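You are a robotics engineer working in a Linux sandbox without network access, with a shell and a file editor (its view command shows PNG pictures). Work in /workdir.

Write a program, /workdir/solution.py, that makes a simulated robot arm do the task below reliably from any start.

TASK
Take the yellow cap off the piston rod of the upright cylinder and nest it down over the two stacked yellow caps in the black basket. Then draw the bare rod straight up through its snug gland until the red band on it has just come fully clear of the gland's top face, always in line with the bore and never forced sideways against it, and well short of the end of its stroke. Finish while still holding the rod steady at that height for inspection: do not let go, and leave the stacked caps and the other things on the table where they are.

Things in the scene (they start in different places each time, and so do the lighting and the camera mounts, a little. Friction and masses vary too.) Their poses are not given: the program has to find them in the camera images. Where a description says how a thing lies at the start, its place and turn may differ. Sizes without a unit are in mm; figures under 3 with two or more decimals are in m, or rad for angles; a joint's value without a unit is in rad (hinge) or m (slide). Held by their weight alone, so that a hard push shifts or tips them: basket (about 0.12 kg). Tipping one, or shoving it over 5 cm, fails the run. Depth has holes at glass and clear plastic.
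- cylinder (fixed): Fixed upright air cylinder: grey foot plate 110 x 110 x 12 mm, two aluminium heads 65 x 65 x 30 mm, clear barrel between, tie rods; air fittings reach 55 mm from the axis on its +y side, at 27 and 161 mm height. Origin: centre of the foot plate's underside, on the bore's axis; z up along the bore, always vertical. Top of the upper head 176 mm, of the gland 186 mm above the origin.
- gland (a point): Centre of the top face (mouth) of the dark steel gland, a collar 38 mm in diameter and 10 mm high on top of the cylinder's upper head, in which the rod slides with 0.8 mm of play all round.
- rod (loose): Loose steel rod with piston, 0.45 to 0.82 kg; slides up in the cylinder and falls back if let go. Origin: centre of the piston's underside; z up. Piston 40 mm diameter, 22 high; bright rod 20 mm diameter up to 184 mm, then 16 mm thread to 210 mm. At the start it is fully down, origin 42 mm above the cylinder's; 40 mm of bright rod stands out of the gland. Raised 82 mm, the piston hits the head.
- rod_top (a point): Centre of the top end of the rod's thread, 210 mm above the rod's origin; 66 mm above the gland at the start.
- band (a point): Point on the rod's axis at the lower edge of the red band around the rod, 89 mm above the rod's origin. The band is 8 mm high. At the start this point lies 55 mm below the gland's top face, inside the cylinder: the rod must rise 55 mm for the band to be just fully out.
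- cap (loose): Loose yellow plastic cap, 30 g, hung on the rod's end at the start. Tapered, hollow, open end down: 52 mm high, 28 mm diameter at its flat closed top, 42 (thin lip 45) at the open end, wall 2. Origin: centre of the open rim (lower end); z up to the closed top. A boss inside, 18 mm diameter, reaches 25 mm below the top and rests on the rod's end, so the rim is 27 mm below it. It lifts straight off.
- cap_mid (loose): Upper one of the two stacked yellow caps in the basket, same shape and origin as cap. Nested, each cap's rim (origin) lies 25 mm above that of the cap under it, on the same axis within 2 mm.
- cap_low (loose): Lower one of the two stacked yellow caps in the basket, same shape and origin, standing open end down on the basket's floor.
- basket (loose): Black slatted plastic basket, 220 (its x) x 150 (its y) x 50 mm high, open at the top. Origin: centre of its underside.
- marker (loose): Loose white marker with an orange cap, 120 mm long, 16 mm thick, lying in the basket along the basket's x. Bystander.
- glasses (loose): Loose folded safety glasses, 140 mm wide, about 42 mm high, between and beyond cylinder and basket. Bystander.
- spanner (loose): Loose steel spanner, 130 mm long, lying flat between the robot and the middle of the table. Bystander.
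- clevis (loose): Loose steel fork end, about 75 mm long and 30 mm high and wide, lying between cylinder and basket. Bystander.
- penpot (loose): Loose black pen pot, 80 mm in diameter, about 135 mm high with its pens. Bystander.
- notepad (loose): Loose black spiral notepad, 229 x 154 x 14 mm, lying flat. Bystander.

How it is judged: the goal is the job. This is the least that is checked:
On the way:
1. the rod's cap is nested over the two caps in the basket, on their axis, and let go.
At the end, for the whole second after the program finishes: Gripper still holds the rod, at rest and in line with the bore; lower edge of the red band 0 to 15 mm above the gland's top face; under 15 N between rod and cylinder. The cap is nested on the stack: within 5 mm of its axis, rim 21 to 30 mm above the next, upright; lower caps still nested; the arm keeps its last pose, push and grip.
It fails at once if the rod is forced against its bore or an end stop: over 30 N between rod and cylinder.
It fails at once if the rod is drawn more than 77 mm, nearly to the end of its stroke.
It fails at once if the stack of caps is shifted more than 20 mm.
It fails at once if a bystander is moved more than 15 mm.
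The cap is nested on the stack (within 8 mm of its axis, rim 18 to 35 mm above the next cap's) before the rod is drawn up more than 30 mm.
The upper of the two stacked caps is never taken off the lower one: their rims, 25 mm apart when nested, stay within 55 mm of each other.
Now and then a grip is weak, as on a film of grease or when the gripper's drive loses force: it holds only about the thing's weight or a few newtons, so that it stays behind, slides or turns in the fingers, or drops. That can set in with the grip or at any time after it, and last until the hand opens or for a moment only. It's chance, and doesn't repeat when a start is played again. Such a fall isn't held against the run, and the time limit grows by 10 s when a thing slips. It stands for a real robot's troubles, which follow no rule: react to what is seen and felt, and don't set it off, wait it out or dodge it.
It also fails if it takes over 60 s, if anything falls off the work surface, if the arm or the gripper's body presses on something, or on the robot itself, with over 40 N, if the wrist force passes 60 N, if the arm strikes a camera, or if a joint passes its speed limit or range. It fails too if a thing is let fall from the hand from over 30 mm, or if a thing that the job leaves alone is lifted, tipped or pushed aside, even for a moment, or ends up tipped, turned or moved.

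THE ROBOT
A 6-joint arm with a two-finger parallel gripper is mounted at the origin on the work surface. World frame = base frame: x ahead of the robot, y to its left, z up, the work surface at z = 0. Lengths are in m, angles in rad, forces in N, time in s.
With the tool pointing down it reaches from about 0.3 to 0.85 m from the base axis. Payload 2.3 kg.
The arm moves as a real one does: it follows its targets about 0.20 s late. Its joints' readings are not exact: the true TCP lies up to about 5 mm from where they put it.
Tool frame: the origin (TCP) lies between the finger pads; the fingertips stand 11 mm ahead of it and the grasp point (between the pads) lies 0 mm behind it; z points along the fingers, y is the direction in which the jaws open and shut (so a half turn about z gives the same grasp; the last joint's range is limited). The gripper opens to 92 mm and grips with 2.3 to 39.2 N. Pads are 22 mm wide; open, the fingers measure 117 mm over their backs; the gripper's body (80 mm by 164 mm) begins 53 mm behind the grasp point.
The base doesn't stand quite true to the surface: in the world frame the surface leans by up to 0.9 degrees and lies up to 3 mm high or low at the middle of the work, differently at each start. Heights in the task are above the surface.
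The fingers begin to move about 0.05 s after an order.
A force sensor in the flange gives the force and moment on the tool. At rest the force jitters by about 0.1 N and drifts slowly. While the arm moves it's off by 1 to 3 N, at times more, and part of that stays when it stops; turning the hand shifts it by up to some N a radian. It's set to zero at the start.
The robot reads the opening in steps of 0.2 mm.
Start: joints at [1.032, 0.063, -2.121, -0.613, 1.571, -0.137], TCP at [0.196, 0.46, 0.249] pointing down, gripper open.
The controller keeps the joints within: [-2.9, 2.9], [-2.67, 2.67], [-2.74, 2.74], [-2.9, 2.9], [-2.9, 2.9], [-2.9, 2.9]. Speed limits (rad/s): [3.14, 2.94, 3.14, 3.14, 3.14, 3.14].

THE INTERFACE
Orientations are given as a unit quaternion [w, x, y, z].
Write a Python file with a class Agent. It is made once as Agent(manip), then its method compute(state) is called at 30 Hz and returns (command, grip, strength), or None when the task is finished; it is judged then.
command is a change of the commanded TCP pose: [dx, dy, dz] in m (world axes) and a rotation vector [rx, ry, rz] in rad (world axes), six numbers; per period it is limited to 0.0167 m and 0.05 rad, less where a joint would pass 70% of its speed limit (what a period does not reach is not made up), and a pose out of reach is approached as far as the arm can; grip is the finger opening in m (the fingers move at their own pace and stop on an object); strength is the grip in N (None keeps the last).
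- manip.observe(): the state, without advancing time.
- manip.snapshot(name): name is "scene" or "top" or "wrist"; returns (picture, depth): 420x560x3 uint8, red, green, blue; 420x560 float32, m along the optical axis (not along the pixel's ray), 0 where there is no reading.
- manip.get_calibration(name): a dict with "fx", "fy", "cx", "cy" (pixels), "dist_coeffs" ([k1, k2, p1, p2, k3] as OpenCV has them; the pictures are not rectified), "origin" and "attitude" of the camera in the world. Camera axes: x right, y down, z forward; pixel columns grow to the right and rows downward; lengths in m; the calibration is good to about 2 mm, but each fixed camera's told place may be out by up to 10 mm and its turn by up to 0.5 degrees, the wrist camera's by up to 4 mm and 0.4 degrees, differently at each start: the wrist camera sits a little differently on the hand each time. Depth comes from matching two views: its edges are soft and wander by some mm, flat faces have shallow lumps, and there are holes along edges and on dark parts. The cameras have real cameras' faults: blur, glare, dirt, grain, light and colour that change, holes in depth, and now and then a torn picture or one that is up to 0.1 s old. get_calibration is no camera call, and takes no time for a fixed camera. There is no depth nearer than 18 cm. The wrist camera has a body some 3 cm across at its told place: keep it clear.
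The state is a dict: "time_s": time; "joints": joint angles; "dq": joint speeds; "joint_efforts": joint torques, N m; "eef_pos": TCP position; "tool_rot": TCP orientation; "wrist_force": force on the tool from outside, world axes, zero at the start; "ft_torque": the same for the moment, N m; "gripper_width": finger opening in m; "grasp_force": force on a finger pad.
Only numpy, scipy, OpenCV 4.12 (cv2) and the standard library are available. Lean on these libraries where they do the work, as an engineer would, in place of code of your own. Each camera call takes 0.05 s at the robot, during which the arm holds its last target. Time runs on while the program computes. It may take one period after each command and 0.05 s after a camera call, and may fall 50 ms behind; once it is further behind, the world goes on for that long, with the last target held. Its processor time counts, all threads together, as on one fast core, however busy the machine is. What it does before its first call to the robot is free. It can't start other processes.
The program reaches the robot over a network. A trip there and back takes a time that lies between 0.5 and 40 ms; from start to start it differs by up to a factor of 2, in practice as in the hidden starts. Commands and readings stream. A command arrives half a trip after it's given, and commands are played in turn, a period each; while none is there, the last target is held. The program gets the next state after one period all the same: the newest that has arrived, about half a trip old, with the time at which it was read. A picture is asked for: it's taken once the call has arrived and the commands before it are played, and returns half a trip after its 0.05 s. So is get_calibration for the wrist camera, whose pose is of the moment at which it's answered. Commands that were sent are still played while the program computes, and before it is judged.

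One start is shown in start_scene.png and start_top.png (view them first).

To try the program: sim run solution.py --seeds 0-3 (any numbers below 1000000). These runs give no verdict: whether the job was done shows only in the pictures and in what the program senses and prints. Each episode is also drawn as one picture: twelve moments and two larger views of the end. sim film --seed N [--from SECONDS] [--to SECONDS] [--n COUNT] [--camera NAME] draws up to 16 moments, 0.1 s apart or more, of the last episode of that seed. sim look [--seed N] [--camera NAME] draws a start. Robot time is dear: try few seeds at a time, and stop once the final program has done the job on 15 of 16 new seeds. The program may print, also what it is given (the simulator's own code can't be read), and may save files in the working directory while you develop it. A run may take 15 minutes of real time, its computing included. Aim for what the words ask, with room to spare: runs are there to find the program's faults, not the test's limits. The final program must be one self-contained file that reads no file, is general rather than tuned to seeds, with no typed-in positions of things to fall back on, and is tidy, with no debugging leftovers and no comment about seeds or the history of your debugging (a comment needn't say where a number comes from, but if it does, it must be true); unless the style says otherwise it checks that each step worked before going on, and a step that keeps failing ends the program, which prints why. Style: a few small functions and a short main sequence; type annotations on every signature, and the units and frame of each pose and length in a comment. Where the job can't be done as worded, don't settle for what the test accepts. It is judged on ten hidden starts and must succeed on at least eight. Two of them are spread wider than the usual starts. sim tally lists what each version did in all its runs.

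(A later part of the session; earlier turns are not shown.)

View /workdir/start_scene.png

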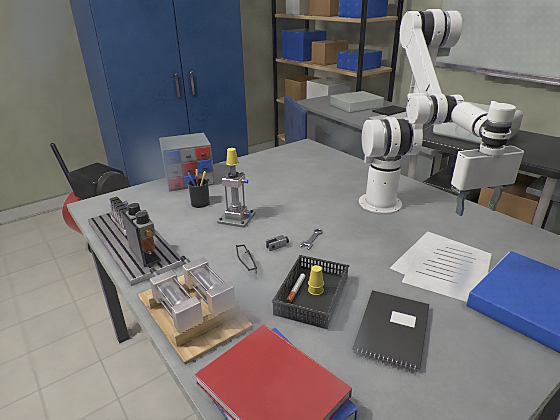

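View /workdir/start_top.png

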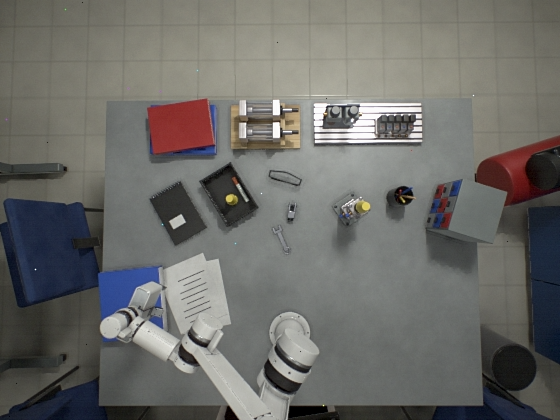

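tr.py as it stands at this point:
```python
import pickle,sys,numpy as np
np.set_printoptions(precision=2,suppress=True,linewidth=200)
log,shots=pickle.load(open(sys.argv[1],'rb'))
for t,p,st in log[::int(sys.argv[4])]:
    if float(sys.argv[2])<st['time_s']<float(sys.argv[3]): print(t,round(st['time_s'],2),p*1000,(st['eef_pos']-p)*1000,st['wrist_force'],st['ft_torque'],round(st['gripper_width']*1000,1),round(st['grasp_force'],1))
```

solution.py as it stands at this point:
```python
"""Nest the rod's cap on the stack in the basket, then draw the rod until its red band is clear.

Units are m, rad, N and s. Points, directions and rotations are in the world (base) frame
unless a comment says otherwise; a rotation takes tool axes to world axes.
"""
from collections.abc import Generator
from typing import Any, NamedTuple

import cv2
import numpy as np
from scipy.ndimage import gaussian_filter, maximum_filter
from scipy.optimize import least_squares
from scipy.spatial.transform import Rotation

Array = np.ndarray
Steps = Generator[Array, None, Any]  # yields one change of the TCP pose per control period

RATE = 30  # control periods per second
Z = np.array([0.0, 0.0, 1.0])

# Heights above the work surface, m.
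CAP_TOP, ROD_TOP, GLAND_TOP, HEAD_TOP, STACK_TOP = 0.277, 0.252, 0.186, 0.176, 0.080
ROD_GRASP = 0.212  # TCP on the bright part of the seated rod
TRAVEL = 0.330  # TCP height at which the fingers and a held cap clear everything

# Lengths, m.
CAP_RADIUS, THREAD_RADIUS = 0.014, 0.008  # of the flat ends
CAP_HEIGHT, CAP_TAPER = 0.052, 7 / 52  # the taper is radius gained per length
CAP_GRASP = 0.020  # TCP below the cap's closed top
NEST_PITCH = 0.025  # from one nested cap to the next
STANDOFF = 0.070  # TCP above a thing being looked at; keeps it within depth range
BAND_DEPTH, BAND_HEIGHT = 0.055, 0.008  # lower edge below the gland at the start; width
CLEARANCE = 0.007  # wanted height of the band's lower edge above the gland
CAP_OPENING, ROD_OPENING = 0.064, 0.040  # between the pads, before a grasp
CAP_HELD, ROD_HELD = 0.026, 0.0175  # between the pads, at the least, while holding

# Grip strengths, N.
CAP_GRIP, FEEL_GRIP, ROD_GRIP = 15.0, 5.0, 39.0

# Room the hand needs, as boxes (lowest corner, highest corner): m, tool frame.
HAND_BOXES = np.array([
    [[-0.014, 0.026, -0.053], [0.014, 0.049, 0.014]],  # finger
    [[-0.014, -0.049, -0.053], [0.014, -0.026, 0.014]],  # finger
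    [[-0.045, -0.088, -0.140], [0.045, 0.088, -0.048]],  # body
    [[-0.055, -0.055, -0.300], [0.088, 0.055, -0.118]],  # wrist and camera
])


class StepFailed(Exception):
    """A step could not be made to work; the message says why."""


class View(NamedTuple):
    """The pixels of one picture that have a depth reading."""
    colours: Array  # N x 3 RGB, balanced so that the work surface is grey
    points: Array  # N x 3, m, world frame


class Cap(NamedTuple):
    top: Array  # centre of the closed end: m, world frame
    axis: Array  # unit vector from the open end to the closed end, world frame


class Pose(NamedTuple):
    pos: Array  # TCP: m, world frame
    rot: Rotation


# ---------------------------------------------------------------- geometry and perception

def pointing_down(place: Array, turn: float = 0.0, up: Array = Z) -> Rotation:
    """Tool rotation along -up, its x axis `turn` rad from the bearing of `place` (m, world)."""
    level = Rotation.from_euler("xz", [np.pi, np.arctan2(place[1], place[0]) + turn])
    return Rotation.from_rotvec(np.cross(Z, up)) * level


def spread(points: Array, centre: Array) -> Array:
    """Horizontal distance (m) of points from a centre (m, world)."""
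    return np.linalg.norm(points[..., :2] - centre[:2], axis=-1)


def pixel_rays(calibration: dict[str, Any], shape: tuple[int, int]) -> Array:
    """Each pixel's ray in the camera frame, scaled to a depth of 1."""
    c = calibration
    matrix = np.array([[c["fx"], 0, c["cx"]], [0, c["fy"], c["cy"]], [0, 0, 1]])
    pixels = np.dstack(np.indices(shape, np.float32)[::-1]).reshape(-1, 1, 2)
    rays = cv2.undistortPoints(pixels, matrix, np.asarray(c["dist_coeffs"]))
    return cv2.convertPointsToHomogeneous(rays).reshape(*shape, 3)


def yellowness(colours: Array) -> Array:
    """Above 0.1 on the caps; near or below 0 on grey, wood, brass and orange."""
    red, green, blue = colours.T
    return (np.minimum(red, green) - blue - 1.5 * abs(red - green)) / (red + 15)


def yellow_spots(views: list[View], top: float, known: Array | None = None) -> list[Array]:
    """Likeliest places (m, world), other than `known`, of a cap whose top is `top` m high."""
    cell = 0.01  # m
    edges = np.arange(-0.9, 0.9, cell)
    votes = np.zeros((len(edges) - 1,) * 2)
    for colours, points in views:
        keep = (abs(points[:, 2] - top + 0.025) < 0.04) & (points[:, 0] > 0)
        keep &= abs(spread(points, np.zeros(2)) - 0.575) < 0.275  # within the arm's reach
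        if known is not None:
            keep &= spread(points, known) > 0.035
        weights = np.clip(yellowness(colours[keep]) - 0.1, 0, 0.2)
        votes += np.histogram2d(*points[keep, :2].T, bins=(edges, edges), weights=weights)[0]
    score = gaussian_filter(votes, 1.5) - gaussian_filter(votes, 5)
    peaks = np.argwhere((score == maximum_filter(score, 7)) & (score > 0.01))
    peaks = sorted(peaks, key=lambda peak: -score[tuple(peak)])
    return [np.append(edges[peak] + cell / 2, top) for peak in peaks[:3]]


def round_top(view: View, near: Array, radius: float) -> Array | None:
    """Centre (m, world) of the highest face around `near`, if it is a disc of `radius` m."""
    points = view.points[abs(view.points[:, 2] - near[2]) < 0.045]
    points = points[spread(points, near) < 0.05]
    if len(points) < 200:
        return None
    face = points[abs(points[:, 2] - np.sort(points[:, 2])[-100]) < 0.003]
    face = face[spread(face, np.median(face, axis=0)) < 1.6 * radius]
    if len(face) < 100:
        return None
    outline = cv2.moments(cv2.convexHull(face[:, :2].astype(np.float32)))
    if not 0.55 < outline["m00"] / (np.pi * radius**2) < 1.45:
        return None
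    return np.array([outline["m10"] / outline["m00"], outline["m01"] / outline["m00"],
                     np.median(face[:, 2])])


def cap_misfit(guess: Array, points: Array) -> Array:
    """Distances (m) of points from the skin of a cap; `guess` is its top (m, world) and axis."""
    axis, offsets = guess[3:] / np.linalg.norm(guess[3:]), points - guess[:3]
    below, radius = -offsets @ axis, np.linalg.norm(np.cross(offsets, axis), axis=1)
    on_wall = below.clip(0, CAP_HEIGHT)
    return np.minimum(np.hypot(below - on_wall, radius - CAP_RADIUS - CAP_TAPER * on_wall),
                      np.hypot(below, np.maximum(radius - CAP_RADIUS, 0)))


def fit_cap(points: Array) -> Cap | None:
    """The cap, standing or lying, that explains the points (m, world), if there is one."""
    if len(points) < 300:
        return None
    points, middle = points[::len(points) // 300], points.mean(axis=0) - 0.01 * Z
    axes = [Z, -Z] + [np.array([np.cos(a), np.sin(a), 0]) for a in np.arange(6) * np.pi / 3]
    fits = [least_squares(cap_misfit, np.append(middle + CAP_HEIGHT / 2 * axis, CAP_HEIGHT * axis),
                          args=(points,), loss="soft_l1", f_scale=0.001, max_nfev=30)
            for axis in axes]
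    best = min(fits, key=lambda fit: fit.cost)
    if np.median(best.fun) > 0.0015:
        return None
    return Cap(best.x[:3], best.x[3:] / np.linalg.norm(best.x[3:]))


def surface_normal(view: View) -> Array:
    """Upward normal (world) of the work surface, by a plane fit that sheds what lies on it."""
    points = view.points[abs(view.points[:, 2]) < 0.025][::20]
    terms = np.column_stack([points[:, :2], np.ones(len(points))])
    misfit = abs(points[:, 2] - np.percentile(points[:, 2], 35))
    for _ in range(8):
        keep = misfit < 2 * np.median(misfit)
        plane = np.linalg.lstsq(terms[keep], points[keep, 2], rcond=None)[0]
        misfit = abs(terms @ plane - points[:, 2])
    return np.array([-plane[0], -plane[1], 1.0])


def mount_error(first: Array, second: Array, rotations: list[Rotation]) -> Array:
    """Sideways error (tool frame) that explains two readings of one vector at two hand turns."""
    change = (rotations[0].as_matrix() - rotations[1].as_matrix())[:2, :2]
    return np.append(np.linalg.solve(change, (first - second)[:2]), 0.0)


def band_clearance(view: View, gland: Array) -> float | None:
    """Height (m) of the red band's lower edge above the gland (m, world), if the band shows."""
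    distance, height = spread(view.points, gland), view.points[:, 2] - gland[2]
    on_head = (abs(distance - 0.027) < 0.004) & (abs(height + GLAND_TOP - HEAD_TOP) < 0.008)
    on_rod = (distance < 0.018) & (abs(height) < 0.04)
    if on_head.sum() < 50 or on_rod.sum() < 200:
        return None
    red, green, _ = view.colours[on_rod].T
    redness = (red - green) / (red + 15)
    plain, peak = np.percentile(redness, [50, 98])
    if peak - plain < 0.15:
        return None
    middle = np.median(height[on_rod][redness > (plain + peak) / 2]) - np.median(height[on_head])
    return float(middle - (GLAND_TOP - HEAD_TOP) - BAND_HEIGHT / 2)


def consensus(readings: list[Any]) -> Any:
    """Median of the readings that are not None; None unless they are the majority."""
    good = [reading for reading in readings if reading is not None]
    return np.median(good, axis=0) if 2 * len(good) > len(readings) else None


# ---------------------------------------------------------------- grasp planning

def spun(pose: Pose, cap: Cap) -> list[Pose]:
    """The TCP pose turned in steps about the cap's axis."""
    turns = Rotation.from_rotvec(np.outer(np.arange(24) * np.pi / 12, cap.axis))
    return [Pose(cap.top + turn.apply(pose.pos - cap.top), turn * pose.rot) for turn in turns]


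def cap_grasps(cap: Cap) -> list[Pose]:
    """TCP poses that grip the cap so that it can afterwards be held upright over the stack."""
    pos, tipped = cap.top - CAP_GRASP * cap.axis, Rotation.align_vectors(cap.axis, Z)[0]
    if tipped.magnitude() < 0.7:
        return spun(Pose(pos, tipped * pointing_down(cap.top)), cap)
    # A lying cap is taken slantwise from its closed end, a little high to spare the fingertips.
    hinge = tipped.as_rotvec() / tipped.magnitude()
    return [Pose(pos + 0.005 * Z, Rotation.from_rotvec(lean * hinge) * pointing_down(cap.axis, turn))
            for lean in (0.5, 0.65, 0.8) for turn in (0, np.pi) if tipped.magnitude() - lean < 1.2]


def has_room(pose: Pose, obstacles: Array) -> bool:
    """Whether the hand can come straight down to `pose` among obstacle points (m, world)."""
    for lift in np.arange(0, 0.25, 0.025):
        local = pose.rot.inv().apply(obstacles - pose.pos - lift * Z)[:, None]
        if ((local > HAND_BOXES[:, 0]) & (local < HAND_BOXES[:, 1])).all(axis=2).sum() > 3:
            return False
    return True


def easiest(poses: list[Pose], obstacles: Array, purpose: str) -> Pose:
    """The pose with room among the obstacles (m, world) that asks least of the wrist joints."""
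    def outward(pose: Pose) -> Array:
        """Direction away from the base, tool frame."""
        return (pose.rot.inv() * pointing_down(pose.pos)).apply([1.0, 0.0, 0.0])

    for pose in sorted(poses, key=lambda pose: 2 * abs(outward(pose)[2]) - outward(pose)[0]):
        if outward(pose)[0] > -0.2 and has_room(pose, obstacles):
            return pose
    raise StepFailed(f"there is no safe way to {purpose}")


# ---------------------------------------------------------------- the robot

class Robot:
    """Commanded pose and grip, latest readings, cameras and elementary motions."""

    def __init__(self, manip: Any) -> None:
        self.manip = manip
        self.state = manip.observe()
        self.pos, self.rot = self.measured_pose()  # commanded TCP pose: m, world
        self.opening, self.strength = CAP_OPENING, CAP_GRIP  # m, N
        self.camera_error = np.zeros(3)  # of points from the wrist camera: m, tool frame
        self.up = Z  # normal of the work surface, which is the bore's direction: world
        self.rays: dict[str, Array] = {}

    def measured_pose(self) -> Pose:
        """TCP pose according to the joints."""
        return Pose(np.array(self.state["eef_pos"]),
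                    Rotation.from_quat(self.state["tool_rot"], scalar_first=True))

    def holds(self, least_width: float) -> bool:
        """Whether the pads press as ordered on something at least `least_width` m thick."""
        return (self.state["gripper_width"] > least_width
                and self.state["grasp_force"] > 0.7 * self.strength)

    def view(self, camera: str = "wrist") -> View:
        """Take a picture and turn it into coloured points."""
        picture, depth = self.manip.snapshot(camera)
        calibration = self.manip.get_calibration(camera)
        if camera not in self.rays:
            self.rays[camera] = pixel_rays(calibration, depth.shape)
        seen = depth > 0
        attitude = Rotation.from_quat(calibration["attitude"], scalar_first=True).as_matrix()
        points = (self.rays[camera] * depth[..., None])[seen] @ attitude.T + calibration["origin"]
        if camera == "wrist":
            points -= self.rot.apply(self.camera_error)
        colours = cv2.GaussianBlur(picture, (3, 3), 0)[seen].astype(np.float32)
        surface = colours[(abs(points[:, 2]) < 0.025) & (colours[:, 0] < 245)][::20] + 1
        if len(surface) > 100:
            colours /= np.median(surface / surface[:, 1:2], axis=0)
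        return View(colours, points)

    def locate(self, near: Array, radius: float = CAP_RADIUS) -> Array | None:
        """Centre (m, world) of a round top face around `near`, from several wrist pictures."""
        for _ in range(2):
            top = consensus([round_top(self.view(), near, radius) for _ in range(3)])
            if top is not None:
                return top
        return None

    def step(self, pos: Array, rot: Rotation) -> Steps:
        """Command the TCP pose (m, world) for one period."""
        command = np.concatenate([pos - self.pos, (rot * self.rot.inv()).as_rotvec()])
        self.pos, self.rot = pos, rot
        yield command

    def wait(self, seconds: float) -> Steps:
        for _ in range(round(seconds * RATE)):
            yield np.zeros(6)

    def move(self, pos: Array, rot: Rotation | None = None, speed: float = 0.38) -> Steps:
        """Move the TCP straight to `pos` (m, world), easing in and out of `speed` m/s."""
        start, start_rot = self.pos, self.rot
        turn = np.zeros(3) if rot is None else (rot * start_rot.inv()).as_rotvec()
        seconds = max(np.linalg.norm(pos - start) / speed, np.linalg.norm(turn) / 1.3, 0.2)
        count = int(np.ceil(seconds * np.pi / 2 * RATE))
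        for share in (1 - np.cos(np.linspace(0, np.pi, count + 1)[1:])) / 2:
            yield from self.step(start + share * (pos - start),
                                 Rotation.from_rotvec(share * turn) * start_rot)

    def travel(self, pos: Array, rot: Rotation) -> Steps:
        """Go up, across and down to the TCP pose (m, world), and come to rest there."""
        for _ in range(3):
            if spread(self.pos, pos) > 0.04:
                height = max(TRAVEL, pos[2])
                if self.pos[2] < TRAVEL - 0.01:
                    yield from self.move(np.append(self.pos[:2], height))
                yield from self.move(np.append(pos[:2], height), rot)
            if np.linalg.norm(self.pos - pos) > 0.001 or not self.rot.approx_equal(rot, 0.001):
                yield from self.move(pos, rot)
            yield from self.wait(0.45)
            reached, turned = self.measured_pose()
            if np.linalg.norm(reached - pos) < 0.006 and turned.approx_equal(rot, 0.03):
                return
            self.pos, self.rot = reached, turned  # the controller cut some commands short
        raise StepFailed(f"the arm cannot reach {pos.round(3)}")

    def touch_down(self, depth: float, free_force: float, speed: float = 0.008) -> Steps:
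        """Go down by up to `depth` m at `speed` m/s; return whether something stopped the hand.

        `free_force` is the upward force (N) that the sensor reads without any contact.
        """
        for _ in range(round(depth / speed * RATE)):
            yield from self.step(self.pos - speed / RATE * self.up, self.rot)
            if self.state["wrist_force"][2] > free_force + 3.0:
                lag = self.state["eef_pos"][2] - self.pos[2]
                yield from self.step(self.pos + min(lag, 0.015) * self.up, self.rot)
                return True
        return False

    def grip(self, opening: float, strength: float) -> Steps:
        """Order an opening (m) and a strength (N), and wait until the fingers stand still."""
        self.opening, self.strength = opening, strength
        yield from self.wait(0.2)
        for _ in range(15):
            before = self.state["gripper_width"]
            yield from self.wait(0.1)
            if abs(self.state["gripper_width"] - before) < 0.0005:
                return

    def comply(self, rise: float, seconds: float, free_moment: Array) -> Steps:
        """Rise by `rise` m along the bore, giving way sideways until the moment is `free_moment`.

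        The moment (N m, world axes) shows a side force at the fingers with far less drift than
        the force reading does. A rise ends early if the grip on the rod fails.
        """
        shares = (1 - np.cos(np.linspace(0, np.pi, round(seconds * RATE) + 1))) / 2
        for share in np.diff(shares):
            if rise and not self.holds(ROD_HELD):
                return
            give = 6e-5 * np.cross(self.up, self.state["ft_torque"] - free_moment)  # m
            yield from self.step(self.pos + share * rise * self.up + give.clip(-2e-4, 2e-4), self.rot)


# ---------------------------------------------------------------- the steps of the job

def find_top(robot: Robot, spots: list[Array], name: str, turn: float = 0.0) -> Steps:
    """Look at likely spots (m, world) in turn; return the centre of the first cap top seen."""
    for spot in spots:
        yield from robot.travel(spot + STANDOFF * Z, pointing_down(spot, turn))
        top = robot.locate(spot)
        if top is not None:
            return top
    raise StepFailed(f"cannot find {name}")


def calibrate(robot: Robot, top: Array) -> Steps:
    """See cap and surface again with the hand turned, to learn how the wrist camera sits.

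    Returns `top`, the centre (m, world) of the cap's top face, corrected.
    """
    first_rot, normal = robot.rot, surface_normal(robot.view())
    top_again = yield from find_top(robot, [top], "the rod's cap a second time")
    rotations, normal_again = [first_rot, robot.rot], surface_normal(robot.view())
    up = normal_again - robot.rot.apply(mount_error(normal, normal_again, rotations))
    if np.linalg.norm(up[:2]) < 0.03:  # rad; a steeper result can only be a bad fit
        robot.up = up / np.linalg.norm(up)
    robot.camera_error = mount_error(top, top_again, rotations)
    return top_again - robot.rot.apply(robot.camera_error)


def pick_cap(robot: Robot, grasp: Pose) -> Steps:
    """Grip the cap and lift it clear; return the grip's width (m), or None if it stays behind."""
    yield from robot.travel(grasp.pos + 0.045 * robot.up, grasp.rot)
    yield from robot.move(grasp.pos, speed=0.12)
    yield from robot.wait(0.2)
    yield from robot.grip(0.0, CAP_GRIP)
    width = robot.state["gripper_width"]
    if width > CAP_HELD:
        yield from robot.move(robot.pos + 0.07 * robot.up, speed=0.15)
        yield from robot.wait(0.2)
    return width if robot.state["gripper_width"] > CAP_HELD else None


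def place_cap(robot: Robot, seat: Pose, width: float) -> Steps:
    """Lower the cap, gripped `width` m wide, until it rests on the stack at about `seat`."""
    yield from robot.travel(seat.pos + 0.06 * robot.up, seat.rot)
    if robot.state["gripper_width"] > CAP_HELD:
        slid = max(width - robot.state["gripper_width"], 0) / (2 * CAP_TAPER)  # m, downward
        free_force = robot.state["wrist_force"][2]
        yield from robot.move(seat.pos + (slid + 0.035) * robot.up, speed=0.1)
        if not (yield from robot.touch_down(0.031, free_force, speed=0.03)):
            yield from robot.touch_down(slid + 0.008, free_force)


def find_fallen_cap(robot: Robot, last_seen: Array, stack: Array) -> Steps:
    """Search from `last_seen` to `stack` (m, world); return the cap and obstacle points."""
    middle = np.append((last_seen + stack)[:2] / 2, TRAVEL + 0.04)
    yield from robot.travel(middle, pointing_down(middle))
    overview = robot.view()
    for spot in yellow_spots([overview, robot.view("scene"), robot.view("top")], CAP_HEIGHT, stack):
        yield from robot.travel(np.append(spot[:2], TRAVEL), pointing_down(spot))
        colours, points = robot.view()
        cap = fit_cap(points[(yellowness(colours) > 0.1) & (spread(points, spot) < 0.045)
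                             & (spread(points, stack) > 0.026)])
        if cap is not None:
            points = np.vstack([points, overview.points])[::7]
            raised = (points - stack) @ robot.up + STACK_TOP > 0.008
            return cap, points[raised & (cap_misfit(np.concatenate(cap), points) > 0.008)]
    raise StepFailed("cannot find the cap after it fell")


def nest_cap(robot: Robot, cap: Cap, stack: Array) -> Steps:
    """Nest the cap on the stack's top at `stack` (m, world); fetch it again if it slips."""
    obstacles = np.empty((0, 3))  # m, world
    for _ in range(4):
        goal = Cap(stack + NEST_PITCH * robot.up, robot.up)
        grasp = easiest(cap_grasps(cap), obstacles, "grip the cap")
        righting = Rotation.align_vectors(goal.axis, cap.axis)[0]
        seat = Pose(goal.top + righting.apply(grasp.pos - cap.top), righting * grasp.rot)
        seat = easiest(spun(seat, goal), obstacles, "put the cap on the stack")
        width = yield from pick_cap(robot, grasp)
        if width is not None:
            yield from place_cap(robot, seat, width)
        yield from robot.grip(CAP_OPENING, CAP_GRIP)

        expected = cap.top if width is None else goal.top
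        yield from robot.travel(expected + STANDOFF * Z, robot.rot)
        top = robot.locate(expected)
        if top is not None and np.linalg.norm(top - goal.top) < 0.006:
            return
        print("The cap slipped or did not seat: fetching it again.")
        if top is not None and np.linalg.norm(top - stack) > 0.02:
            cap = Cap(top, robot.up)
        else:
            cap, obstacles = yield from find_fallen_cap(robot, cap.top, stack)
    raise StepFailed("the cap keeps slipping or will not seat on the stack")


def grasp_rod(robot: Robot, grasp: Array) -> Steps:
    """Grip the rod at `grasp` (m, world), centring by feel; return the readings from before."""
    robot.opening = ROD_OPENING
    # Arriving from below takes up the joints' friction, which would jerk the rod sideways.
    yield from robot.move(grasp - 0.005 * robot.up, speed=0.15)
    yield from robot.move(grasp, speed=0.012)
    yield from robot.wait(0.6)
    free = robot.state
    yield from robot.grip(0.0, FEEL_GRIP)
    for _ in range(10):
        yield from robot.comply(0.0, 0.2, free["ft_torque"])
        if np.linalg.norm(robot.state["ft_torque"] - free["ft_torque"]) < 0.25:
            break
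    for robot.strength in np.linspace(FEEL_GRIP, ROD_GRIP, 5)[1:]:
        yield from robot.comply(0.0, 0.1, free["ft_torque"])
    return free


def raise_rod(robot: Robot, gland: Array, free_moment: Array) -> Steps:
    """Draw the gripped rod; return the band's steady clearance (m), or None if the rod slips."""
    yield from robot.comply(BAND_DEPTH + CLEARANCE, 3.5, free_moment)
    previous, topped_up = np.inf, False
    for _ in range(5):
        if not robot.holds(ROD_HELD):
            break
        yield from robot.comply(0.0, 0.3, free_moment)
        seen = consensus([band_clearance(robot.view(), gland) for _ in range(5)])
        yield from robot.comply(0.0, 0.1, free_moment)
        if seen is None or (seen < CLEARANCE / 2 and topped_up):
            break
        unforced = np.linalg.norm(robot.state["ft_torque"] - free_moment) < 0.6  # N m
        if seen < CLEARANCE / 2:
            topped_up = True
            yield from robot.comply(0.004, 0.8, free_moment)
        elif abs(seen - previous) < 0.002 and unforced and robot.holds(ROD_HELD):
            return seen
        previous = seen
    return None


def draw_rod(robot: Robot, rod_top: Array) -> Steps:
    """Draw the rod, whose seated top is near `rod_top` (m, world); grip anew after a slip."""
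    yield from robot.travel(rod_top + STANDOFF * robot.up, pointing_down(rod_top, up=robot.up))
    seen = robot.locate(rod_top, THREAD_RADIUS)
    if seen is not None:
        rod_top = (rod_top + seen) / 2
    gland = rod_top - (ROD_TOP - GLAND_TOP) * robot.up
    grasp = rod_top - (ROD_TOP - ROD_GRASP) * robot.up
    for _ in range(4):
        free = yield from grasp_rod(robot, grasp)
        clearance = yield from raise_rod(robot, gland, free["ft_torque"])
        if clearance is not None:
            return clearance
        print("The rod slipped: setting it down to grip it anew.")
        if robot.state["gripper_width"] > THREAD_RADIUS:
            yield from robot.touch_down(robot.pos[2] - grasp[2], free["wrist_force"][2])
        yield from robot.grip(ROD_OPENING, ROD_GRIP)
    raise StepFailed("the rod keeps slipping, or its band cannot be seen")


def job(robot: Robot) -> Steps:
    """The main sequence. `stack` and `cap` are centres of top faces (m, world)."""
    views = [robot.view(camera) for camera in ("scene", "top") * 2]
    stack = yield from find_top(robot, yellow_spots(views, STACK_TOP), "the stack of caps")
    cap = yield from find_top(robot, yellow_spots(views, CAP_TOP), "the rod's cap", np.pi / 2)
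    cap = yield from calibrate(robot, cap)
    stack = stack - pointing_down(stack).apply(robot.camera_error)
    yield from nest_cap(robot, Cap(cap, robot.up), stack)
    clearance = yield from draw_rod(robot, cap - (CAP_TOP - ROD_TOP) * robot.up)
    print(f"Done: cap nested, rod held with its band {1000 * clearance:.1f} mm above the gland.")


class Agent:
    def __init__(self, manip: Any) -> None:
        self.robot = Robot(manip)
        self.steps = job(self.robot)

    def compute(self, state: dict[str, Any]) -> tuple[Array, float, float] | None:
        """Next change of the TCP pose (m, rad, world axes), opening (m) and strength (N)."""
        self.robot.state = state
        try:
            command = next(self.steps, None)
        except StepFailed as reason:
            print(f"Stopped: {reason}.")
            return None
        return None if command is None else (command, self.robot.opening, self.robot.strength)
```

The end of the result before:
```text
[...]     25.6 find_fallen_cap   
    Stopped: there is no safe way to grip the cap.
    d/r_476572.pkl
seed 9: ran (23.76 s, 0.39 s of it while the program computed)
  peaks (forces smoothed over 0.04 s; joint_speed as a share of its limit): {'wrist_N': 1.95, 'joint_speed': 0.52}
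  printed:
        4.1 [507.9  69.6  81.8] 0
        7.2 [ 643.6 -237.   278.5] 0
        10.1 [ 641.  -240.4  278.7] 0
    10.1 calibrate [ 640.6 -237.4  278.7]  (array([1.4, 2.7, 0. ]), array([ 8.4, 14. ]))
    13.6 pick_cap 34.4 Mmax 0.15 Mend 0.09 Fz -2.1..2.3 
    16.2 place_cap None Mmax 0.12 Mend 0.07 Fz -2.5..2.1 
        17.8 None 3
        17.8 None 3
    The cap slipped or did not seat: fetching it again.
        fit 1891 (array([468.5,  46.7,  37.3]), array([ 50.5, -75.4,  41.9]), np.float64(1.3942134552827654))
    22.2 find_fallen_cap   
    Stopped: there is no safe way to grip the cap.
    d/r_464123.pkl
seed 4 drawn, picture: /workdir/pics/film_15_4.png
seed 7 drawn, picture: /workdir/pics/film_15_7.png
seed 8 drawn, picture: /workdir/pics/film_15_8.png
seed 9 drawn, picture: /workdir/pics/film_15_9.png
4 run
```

```bash
cd /workdir; cat > v6.py <<'E'
import pickle,cv2,numpy as np
from solution import *
np.set_printoptions(precision=2,suppress=True,linewidth=200)
class M:
    def __init__(s,sh): s.sh=sh
    def observe(s): return s.sh[5]
    def snapshot(s,n): return s.sh[2],s.sh[3].astype('f4')
    def get_calibration(s,n): return s.sh[4]
def V(sh): return Robot(M(sh)).view(sh[1])
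if __name__=='__main__':
  ims=[]
  for f,top,ax,stack in [(449305,[433.8,57.6,14],[91.1,-39.5,-11.5],[552.9,-176.4,82]),(422299,[598.4,95.3,19.1],[5.4,98.5,-16.6],[545,384,90.5]),(476572,[488.2,221.2,13.6],[-64.1,75.6,-13.4],[627,-215,82.4]),(464123,[468.5,46.7,37.3],[50.5,-75.4,41.9],[508,70,82])]:
    log,shots=pickle.load(open(f'd/r_{f}.pkl','rb'));ims.append(shots[-1][2][:,:,::-1])
    cap=Cap(np.array(top)/1e3,np.array(ax)/100);p=V(shots[-1]).points[::7];p=p[(p[:,2]>stack[2]/1e3-.072)&(cap_misfit(np.concatenate(cap),p)>.008)]
    print(f,len(p))
    for g in cap_grasps(cap):
        l=g.rot.inv().apply(p-g.pos)[:,None]
        print(g.rot.as_matrix()[:,2],(g.rot.inv()*pointing_down(g.pos)).apply([1,0,0]),((l>HAND_BOXES[:,0])&(l<HAND_BOXES[:,1])).all(2).sum(0),has_room(g,p))
  cv2.imwrite('pics/a.png',np.vstack([np.hstack(ims[:2]),np.hstack(ims[2:])]))
E
python3 v6.py; python3 tr.py d/r_422299.pkl 12.9 14.2 3
```

View /workdir/pics/a.png

```text
449305 2202
[-0.44  0.19 -0.88] [ 0.74 -0.54 -0.4 ] [0 0 0 0] False
[-0.44  0.19 -0.88] [-0.74  0.54 -0.4 ] [0 0 0 0] False
[-0.56  0.24 -0.8 ] [ 0.67 -0.54 -0.51] [0 0 0 0] False
[-0.56  0.24 -0.8 ] [-0.67  0.54 -0.51] [0 0 0 0] False
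[-0.66  0.29 -0.7 ] [ 0.59 -0.54 -0.61] [0 0 2 0] False
[-0.66  0.29 -0.7 ] [-0.59  0.54 -0.61] [0 0 2 0] False
422299 2275
[-0.03 -0.6  -0.8 ] [ 0.14  0.98 -0.11] [0 0 0 0] False
[-0.03 -0.6  -0.8 ] [-0.14 -0.98 -0.11] [0 0 0 0] False
[-0.04 -0.72 -0.7 ] [ 0.13  0.98 -0.13] [0 0 0 0] False
[-0.04 -0.72 -0.7 ] [-0.13 -0.98 -0.13] [0 0 0 0] False
476572 4319
[ 0.39 -0.46 -0.8 ] [-0.25  0.95  0.19] [  0   0 120 781] False
[ 0.39 -0.46 -0.8 ] [ 0.25 -0.95  0.19] [  0   0 120 995] False
[ 0.46 -0.55 -0.7 ] [-0.21  0.95  0.22] [  1   0 156 276] False
[ 0.46 -0.55 -0.7 ] [ 0.21 -0.95  0.22] [  0   1 156 836] False
464123 2600
[-0.27  0.4  -0.88] [ 0.39 -0.9  -0.21] [0 0 0 0] False
[-0.27  0.4  -0.88] [-0.39  0.9  -0.21] [0 0 0 1] False
[-0.34  0.5  -0.8 ] [ 0.35 -0.9  -0.27] [0 0 9 0] False
[-0.34  0.5  -0.8 ] [-0.35  0.9  -0.27] [0 0 9 0] False
[-0.4  0.6 -0.7] [ 0.31 -0.9  -0.32] [ 0  0 34  0] False
[-0.4  0.6 -0.7] [-0.31  0.9  -0.32] [ 0  0 34  0] False
pick_cap 13.0 [ 471.23 -262.03  257.96] [0.26 0.01 1.76] [-1.17 -2.85  0.25] [-0.09  0.03 -0.04] 62.0 0.0
pick_cap 13.1 [ 471.23 -262.03  257.96] [ 0.37 -0.07  1.83] [-1.66 -2.91  0.28] [-0.09  0.03 -0.03] 50.8 0.0
pick_cap 13.2 [ 471.23 -262.03  257.96] [0.23 0.02 1.61] [-1.28 -3.08  0.42] [-0.1   0.04 -0.04] 38.0 0.0
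pick_cap 13.3 [ 471.23 -262.03  257.96] [0.25 0.04 1.43] [-1.33 -2.96  1.64] [-0.08  0.07 -0.04] 33.2 14.9
pick_cap 13.4 [ 471.23 -262.03  258.32] [0.33 0.01 1.09] [-1.82 -2.9   2.77] [-0.04  0.11 -0.03] 33.2 15.0
pick_cap 13.5 [ 471.19 -262.05  263.52] [ 0.39  0.   -4.1 ] [-1.57 -2.72  3.76] [-0.04  0.1  -0.03] 33.2 14.0
pick_cap 13.6 [ 471.11 -262.09  274.04] [  0.27   0.19 -14.64] [-0.48 -3.8   3.56] [-0.18 -0.08 -0.03] 33.2 13.9
pick_cap 13.7 [ 471.02 -262.13  287.98] [ -0.58   0.88 -26.06] [-1.61 -4.29  1.09] [-0.2   0.08 -0.05] 32.7 13.9
pick_cap 13.8 [ 470.91 -262.18  302.82] [ -0.15   0.71 -31.03] [-0.7  -4.1   2.57] [-0.2   0.08 -0.04] 30.0 13.9
pick_cap 13.9 [ 470.82 -262.23  315.88] [  0.36   0.47 -30.49] [-2.12 -3.23 -2.08] [-0.1   0.04 -0.04] 26.9 13.7
pick_cap 14.0 [ 470.76 -262.26  324.8 ] [  0.38   0.52 -25.51] [-1.69 -3.33 -1.2 ] [-0.1   0.03 -0.04] 5.1 0.0
pick_cap 14.1 [ 470.73 -262.27  327.96] [  0.64   0.4  -15.43] [-1.35 -3.18  0.28] [-0.1   0.03 -0.04] 0.7 0.0
```

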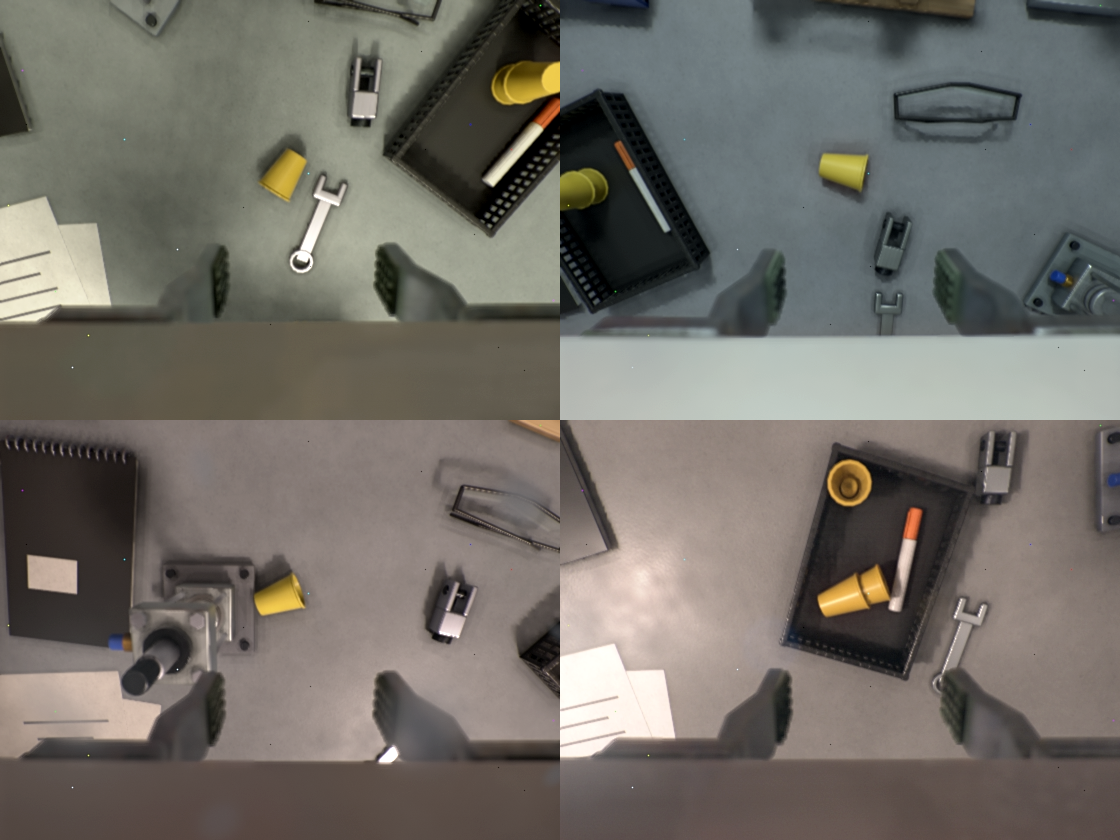

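```bash
cd /workdir; cat > edl.py <<'E'
s=open('solution.py').read()
def rep(a,b):
    global s
    assert s.count(a)==1,a
    s=s.replace(a,b)
def between(a,b,new):
    global s
    i=s.index(a);j=s.index(b,i);s=s[:i]+new+s[j:]
def save(): open('solution.py','w').write(s)
E
python3 - <<'E'
from edl import *
rep("from scipy.spatial.t","from scipy.spatial import KDTree\nfrom scipy.spatial.t")
rep('''def has_room''','''def without_strays(points: Array) -> Array:
    """Drop the isolated points (m, world) that soft depth edges leave hanging in the air."""
    return points[KDTree(points).query(points, k=9)[0][:, -1] < 0.008]


def has_room''')
rep('''            points = np.vstack([points, overview.points])[::7]
            raised = (points - stack) @ robot.up + STACK_TOP > 0.008
            return cap, points[raised & (cap_misfit(np.concatenate(cap), points) > 0.008)]
''','''            points = np.vstack([points, overview.points])[::3]
            points = without_strays(points[(points - stack) @ robot.up + STACK_TOP > 0.008])
            return cap, points[cap_misfit(np.concatenate(cap), points) > 0.008]
''')
rep("# Grip strengths, N.\nCAP_GRIP, FEEL_GRIP, ROD_GRIP = 15.0,","# Grip strengths, N. The cap is light, and a hard squeeze on its taper would drive it out.\nCAP_GRIP, FEEL_GRIP, ROD_GRIP = 6.0,")
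rep(".sum() > 3:",".sum() > 8:")
save()
E
sed -i 's/points\[::7\];p=p\[(p\[:,2\]>stack\[2\]\/1e3-.072)&\(.*\)\]$/points[::3];p=without_strays(p[p[:,2]>stack[2]\/1e3-.072]);p=p[\1]/' v6.py
sed -i 's/^    print(f,len(p))/    print(f,len(p),((spread(p,cap.top)<.06)\&(p[:,2]>.07)).sum())/' v6.py; python3 v6.py
```

```text
449305 4201 0
[-0.44  0.19 -0.88] [ 0.74 -0.54 -0.4 ] [0 0 0 0] True
[-0.44  0.19 -0.88] [-0.74  0.54 -0.4 ] [0 0 0 0] True
[-0.56  0.24 -0.8 ] [ 0.67 -0.54 -0.51] [0 0 0 0] True
[-0.56  0.24 -0.8 ] [-0.67  0.54 -0.51] [0 0 0 0] True
[-0.66  0.29 -0.7 ] [ 0.59 -0.54 -0.61] [0 0 5 0] True
[-0.66  0.29 -0.7 ] [-0.59  0.54 -0.61] [0 0 5 0] True
422299 4267 0
[-0.03 -0.6  -0.8 ] [ 0.14  0.98 -0.11] [0 0 0 0] True
[-0.03 -0.6  -0.8 ] [-0.14 -0.98 -0.11] [0 0 0 0] True
[-0.04 -0.72 -0.7 ] [ 0.13  0.98 -0.13] [0 0 0 0] True
[-0.04 -0.72 -0.7 ] [-0.13 -0.98 -0.13] [0 0 0 0] True
476572 9189 1206
[ 0.39 -0.46 -0.8 ] [-0.25  0.95  0.19] [   0    0  178 1689] False
[ 0.39 -0.46 -0.8 ] [ 0.25 -0.95  0.19] [   0    0  178 2173] False
[ 0.46 -0.55 -0.7 ] [-0.21  0.95  0.22] [  3   0 284 529] False
[ 0.46 -0.55 -0.7 ] [ 0.21 -0.95  0.22] [   0    3  284 1814] False
464123 4746 0
[-0.27  0.4  -0.88] [ 0.39 -0.9  -0.21] [0 0 0 0] True
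[-0.27  0.4  -0.88] [-0.39  0.9  -0.21] [0 0 0 0] True
[-0.34  0.5  -0.8 ] [ 0.35 -0.9  -0.27] [ 0  0 26  0] False
[-0.34  0.5  -0.8 ] [-0.35  0.9  -0.27] [ 0  0 26  0] False
[-0.4  0.6 -0.7] [ 0.31 -0.9  -0.32] [ 0  0 84  0] False
[-0.4  0.6 -0.7] [-0.31  0.9  -0.32] [ 0  0 84  0] False
```

```bash
cd /workdir; python3 - <<'E'
from edl import *
rep("if spread(self.pos, pos) > 0.04:","if spread(self.pos, pos) > 0.04 or not self.rot.approx_equal(rot, 0.3):")
rep("robot.travel(expected + STANDOFF * Z, robot.rot)","robot.travel(expected + STANDOFF * Z, pointing_down(expected))")
save()
E
cat solution.py devtail.py inj_cap.py > devi.py; sim run devi.py --seeds 4,7,10
```

```text
seed 4: ran (30.75 s, 0.33 s of it while the program computed)
  peaks (forces smoothed over 0.04 s; joint_speed as a share of its limit): {'wrist_N': 2.06, 'joint_speed': 0.41}
  printed:
        5.0 [ 553.8 -178.6   81.5] 0
        9.4 [621.1 261.7 276.5] 0
        12.2 [623.3 259.1 276.5] 0
    12.2 calibrate [620.9 259.3 276.5]  (array([2.1, 1.1, 0. ]), array([1.8, 7.9]))
    15.7 pick_cap None Mmax 0.13 Mend 0.08 Fz -1.1..2.3 
        17.3 [621.  259.2 276.7] 0
    The cap slipped or did not seat: fetching it again.
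    20.6 pick_cap 35.3 Mmax 0.18 Mend 0.08 Fz -1.5..2.5 
    23.7 place_cap None Mmax 0.16 Mend 0.13 Fz -2.5..2.6 
        25.3 [ 552.4 -177.1   82. ] 1
    The cap slipped or did not seat: fetching it again.
        fit 1452 (array([546.8, -85.1,  12.1]), array([-98. , -12. , -16.1]), np.float64(0.7307958456822498))
    29.2 find_fallen_cap   
    Stopped: there is no safe way to grip the cap.
    d/r_449305.pkl
seed 7: ran (57.8 s, 0.36 s of it while the program computed)
  peaks (forces smoothed over 0.04 s; joint_speed as a share of its limit): {'wrist_N': 7.82, 'joint_speed': 0.43}
  printed:
        3.5 [546.1 383.9  90.1] 0
        7.9 [ 471.3 -260.7  278.1] 0
        10.8 [ 472.1 -262.5  278. ] 0
    10.8 calibrate [ 470.9 -262.   278. ]  (array([ 1.3, -0.2,  0. ]), array([-6.9, -3.6]))
    14.3 pick_cap 33.6 Mmax 0.20 Mend 0.12 Fz -2.0..3.9 
    18.2 place_cap None Mmax 0.17 Mend 0.06 Fz -3.3..2.2 
        19.9 [545.3 383.8  90.6] 0
    The cap slipped or did not seat: fetching it again.
        fit 1367 (array([574.3, 125.5,  19.8]), array([  6.2,  98.7, -14.8]), np.float64(0.6551190400333539))
    24.0 find_fallen_cap   
    29.9 pick_cap 35.8 Mmax 0.42 Mend 0.37 Fz -3.3..2.4 
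    36.7 touch_down False Mmax 0.52 Mend 0.50 Fz -0.4..1.6 
    37.7 touch_down False Mmax 0.51 Mend 0.51 Fz 0.1..1.1 
    37.7 place_cap None Mmax 0.58 Mend 0.51 Fz -4.4..2.3 
        42.5 [547.3 380.4 115.2] 0
        47.0 [ 470.4 -261.5  252.7] 0
    50.8 grasp_rod  Mmax 0.13 Mend 0.10 Fz -0.9..1.4 
        54.6 5.7 [5.2, 4.2, 7.5, 7.0, 5.7]
        55.7 6.0 [6.0, 6.2, 6.5, 5.6, 5.4]
    56.4 raise_rod 6.0 Mmax 0.48 Mend 0.13 Fz -9.2..-0.3 
    Done: cap nested, rod held with its band 6.0 mm above the gland.
    d/r_422299.pkl
seed 10: ran (24.77 s, 0.23 s of it while the program computed)
  peaks (forces smoothed over 0.04 s; joint_speed as a share of its limit): {'wrist_N': 1.72, 'joint_speed': 0.4}
  printed:
        4.7 [ 511.6 -147.    80.1] 0
        8.9 [655.6 191.2 277.2] 0
        11.7 [655.5 194.2 277.1] 0
    11.7 calibrate [657.  192.7 277.1]  (array([-1. , -1.9,  0. ]), array([3.7, 0.2]))
    15.2 pick_cap 35.6 Mmax 0.12 Mend 0.03 Fz -2.6..2.4 
    18.0 place_cap None Mmax 0.11 Mend 0.04 Fz -1.9..2.3 
        19.6 [ 511.8 -149.2   80.5] 1
    The cap slipped or did not seat: fetching it again.
        fit 1495 (array([526.9, -62.7,  12.4]), array([-97.8, -16.5, -12.5]), np.float64(0.8603478648575892))
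    23.2 find_fallen_cap   
    Stopped: there is no safe way to grip the cap.
    d/r_488541.pkl
seed 4 drawn, picture: /workdir/pics/film_18_4.png
seed 7 drawn, picture: /workdir/pics/film_18_7.png
seed 10 drawn, picture: /workdir/pics/film_18_10.png
3 run
```

View /workdir/pics/film_18_7.png

```bash
cd /workdir; python3 tr.py d/r_449305.pkl 14.3 15.7 2; python3 -c "
import pickle,cv2,numpy as np
cv2.imwrite('pics/a.png',np.hstack([pickle.load(open(f'd/r_{f}.pkl','rb'))[1][-1][2][:,:,::-1] for f in (449305,488541)]))"; sim tally
```

View /workdir/pics/a.png

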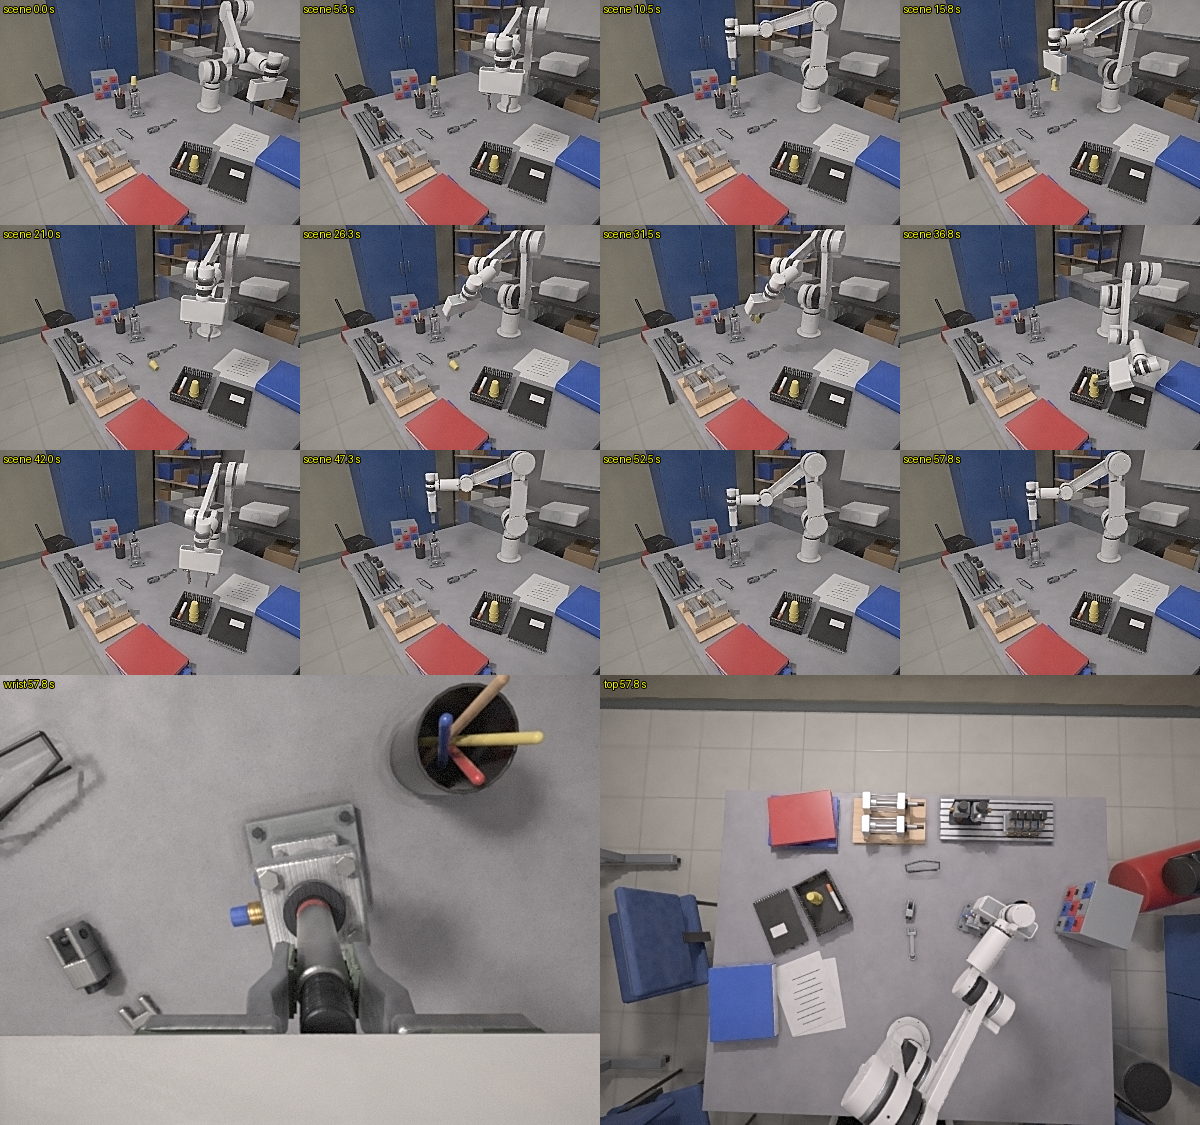

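```text
pick_cap 14.37 [620.89 259.17 256.52] [0.52 0.5  1.57] [0.17 3.09 0.29] [ 0.09 -0.01 -0.02] 61.2 0.0
pick_cap 14.43 [620.89 259.17 256.52] [0.59 0.47 1.57] [0.14 3.16 0.2 ] [ 0.09 -0.01 -0.02] 54.0 0.0
pick_cap 14.5 [620.89 259.17 256.52] [0.48 0.49 1.39] [0.02 3.2  0.36] [ 0.1  -0.01 -0.02] 45.5 0.0
pick_cap 14.57 [620.89 259.17 256.52] [0.4  0.44 1.26] [0.15 3.14 0.28] [ 0.12 -0.   -0.02] 37.0 0.1
pick_cap 14.63 [620.89 259.17 256.52] [0.35 0.41 1.15] [0.31 3.26 0.75] [ 0.09 -0.03 -0.03] 35.3 6.0
pick_cap 14.7 [620.89 259.17 256.52] [0.38 0.41 1.15] [0.21 3.1  0.44] [ 0.09 -0.01 -0.02] 35.3 6.0
pick_cap 14.77 [620.89 259.17 256.88] [0.38 0.42 0.78] [0.28 2.97 1.36] [ 0.09  0.01 -0.01] 35.3 6.0
pick_cap 14.83 [620.9  259.2  259.69] [ 0.45  0.41 -2.  ] [0.15 3.13 2.06] [ 0.1  -0.   -0.02] 35.3 6.0
pick_cap 14.9 [620.91 259.24 265.07] [ 0.44  0.38 -7.42] [0.18 3.16 1.96] [ 0.1   0.   -0.02] 35.3 6.1
pick_cap 14.97 [620.92 259.3  272.6 ] [  0.18   0.25 -15.02] [0.7  3.1  1.71] [ 0.09 -0.1  -0.01] 35.3 6.1
pick_cap 15.03 [620.94 259.37 281.66] [ -0.64  -0.1  -23.1 ] [0.46 2.22 0.15] [ 0.03 -0.05 -0.01] 35.1 6.0
pick_cap 15.1 [620.96 259.45 291.52] [ -0.77  -0.22 -28.49] [ 0.2   2.4  -0.32] [ 0.02 -0.03 -0.01] 33.9 6.0
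pick_cap 15.17 [620.97 259.53 301.38] [ -0.33  -0.12 -30.6 ] [ 0.01  2.53 -0.18] [ 0.07  0.   -0.02] 31.9 6.0
pick_cap 15.23 [620.99 259.6  310.45] [  0.28  -0.01 -29.96] [0.59 2.07 0.37] [ 0.11 -0.   -0.02] 29.3 6.0
pick_cap 15.3 [621.   259.66 317.97] [  0.61   0.04 -27.57] [ 0.91  3.46 -0.84] [ 0.08 -0.02 -0.02] 26.9 5.9
pick_cap 15.37 [621.01 259.7  323.36] [  0.71   0.01 -23.52] [0.86 1.72 0.73] [ 0.06  0.   -0.02] 9.9 0.0
pick_cap 15.43 [621.02 259.72 326.17] [  0.87   0.06 -17.42] [0.24 2.57 0.28] [ 0.07 -0.01 -0.01] 2.4 0.0
pick_cap 15.5 [621.02 259.73 326.52] [  1.08   0.13 -10.03] [-0.26  2.65 -0.17] [ 0.07  0.   -0.02] 0.5 0.0
pick_cap 15.57 [621.02 259.73 326.52] [ 1.2   0.17 -4.33] [-0.1   2.03  0.33] [ 0.07 -0.01 -0.01] 0.5 0.0
pick_cap 15.63 [621.02 259.73 326.52] [ 1.16  0.12 -1.21] [-0.04  2.53  0.66] [ 0.07 -0.01 -0.02] 0.5 0.0
version 1, probe.py: 4 runs, on seeds 0-3; peak wrist force 0 N, highest fall 0 mm, largest shift of a thing to be left alone 0 mm
version 2, probe2.py: 3 runs, on seeds 0-2; peak wrist force 17 N, highest fall 1 mm, largest shift of a thing to be left alone 1 mm
version 3, dev.py: 4 runs, on seeds 3-6; peak wrist force 8 N, highest fall 0 mm, largest shift of a thing to be left alone 2 mm
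version 4, devi.py: 4 runs, on seeds 4,7-9; peak wrist force 4 N, highest fall 239 mm, largest shift of a thing to be left alone 72 mm
version 5, devi.py: 3 runs, on seeds 4,7,10; peak wrist force 8 N, highest fall 229 mm, largest shift of a thing to be left alone 5 mm
The program as it stands hasn't run.
```

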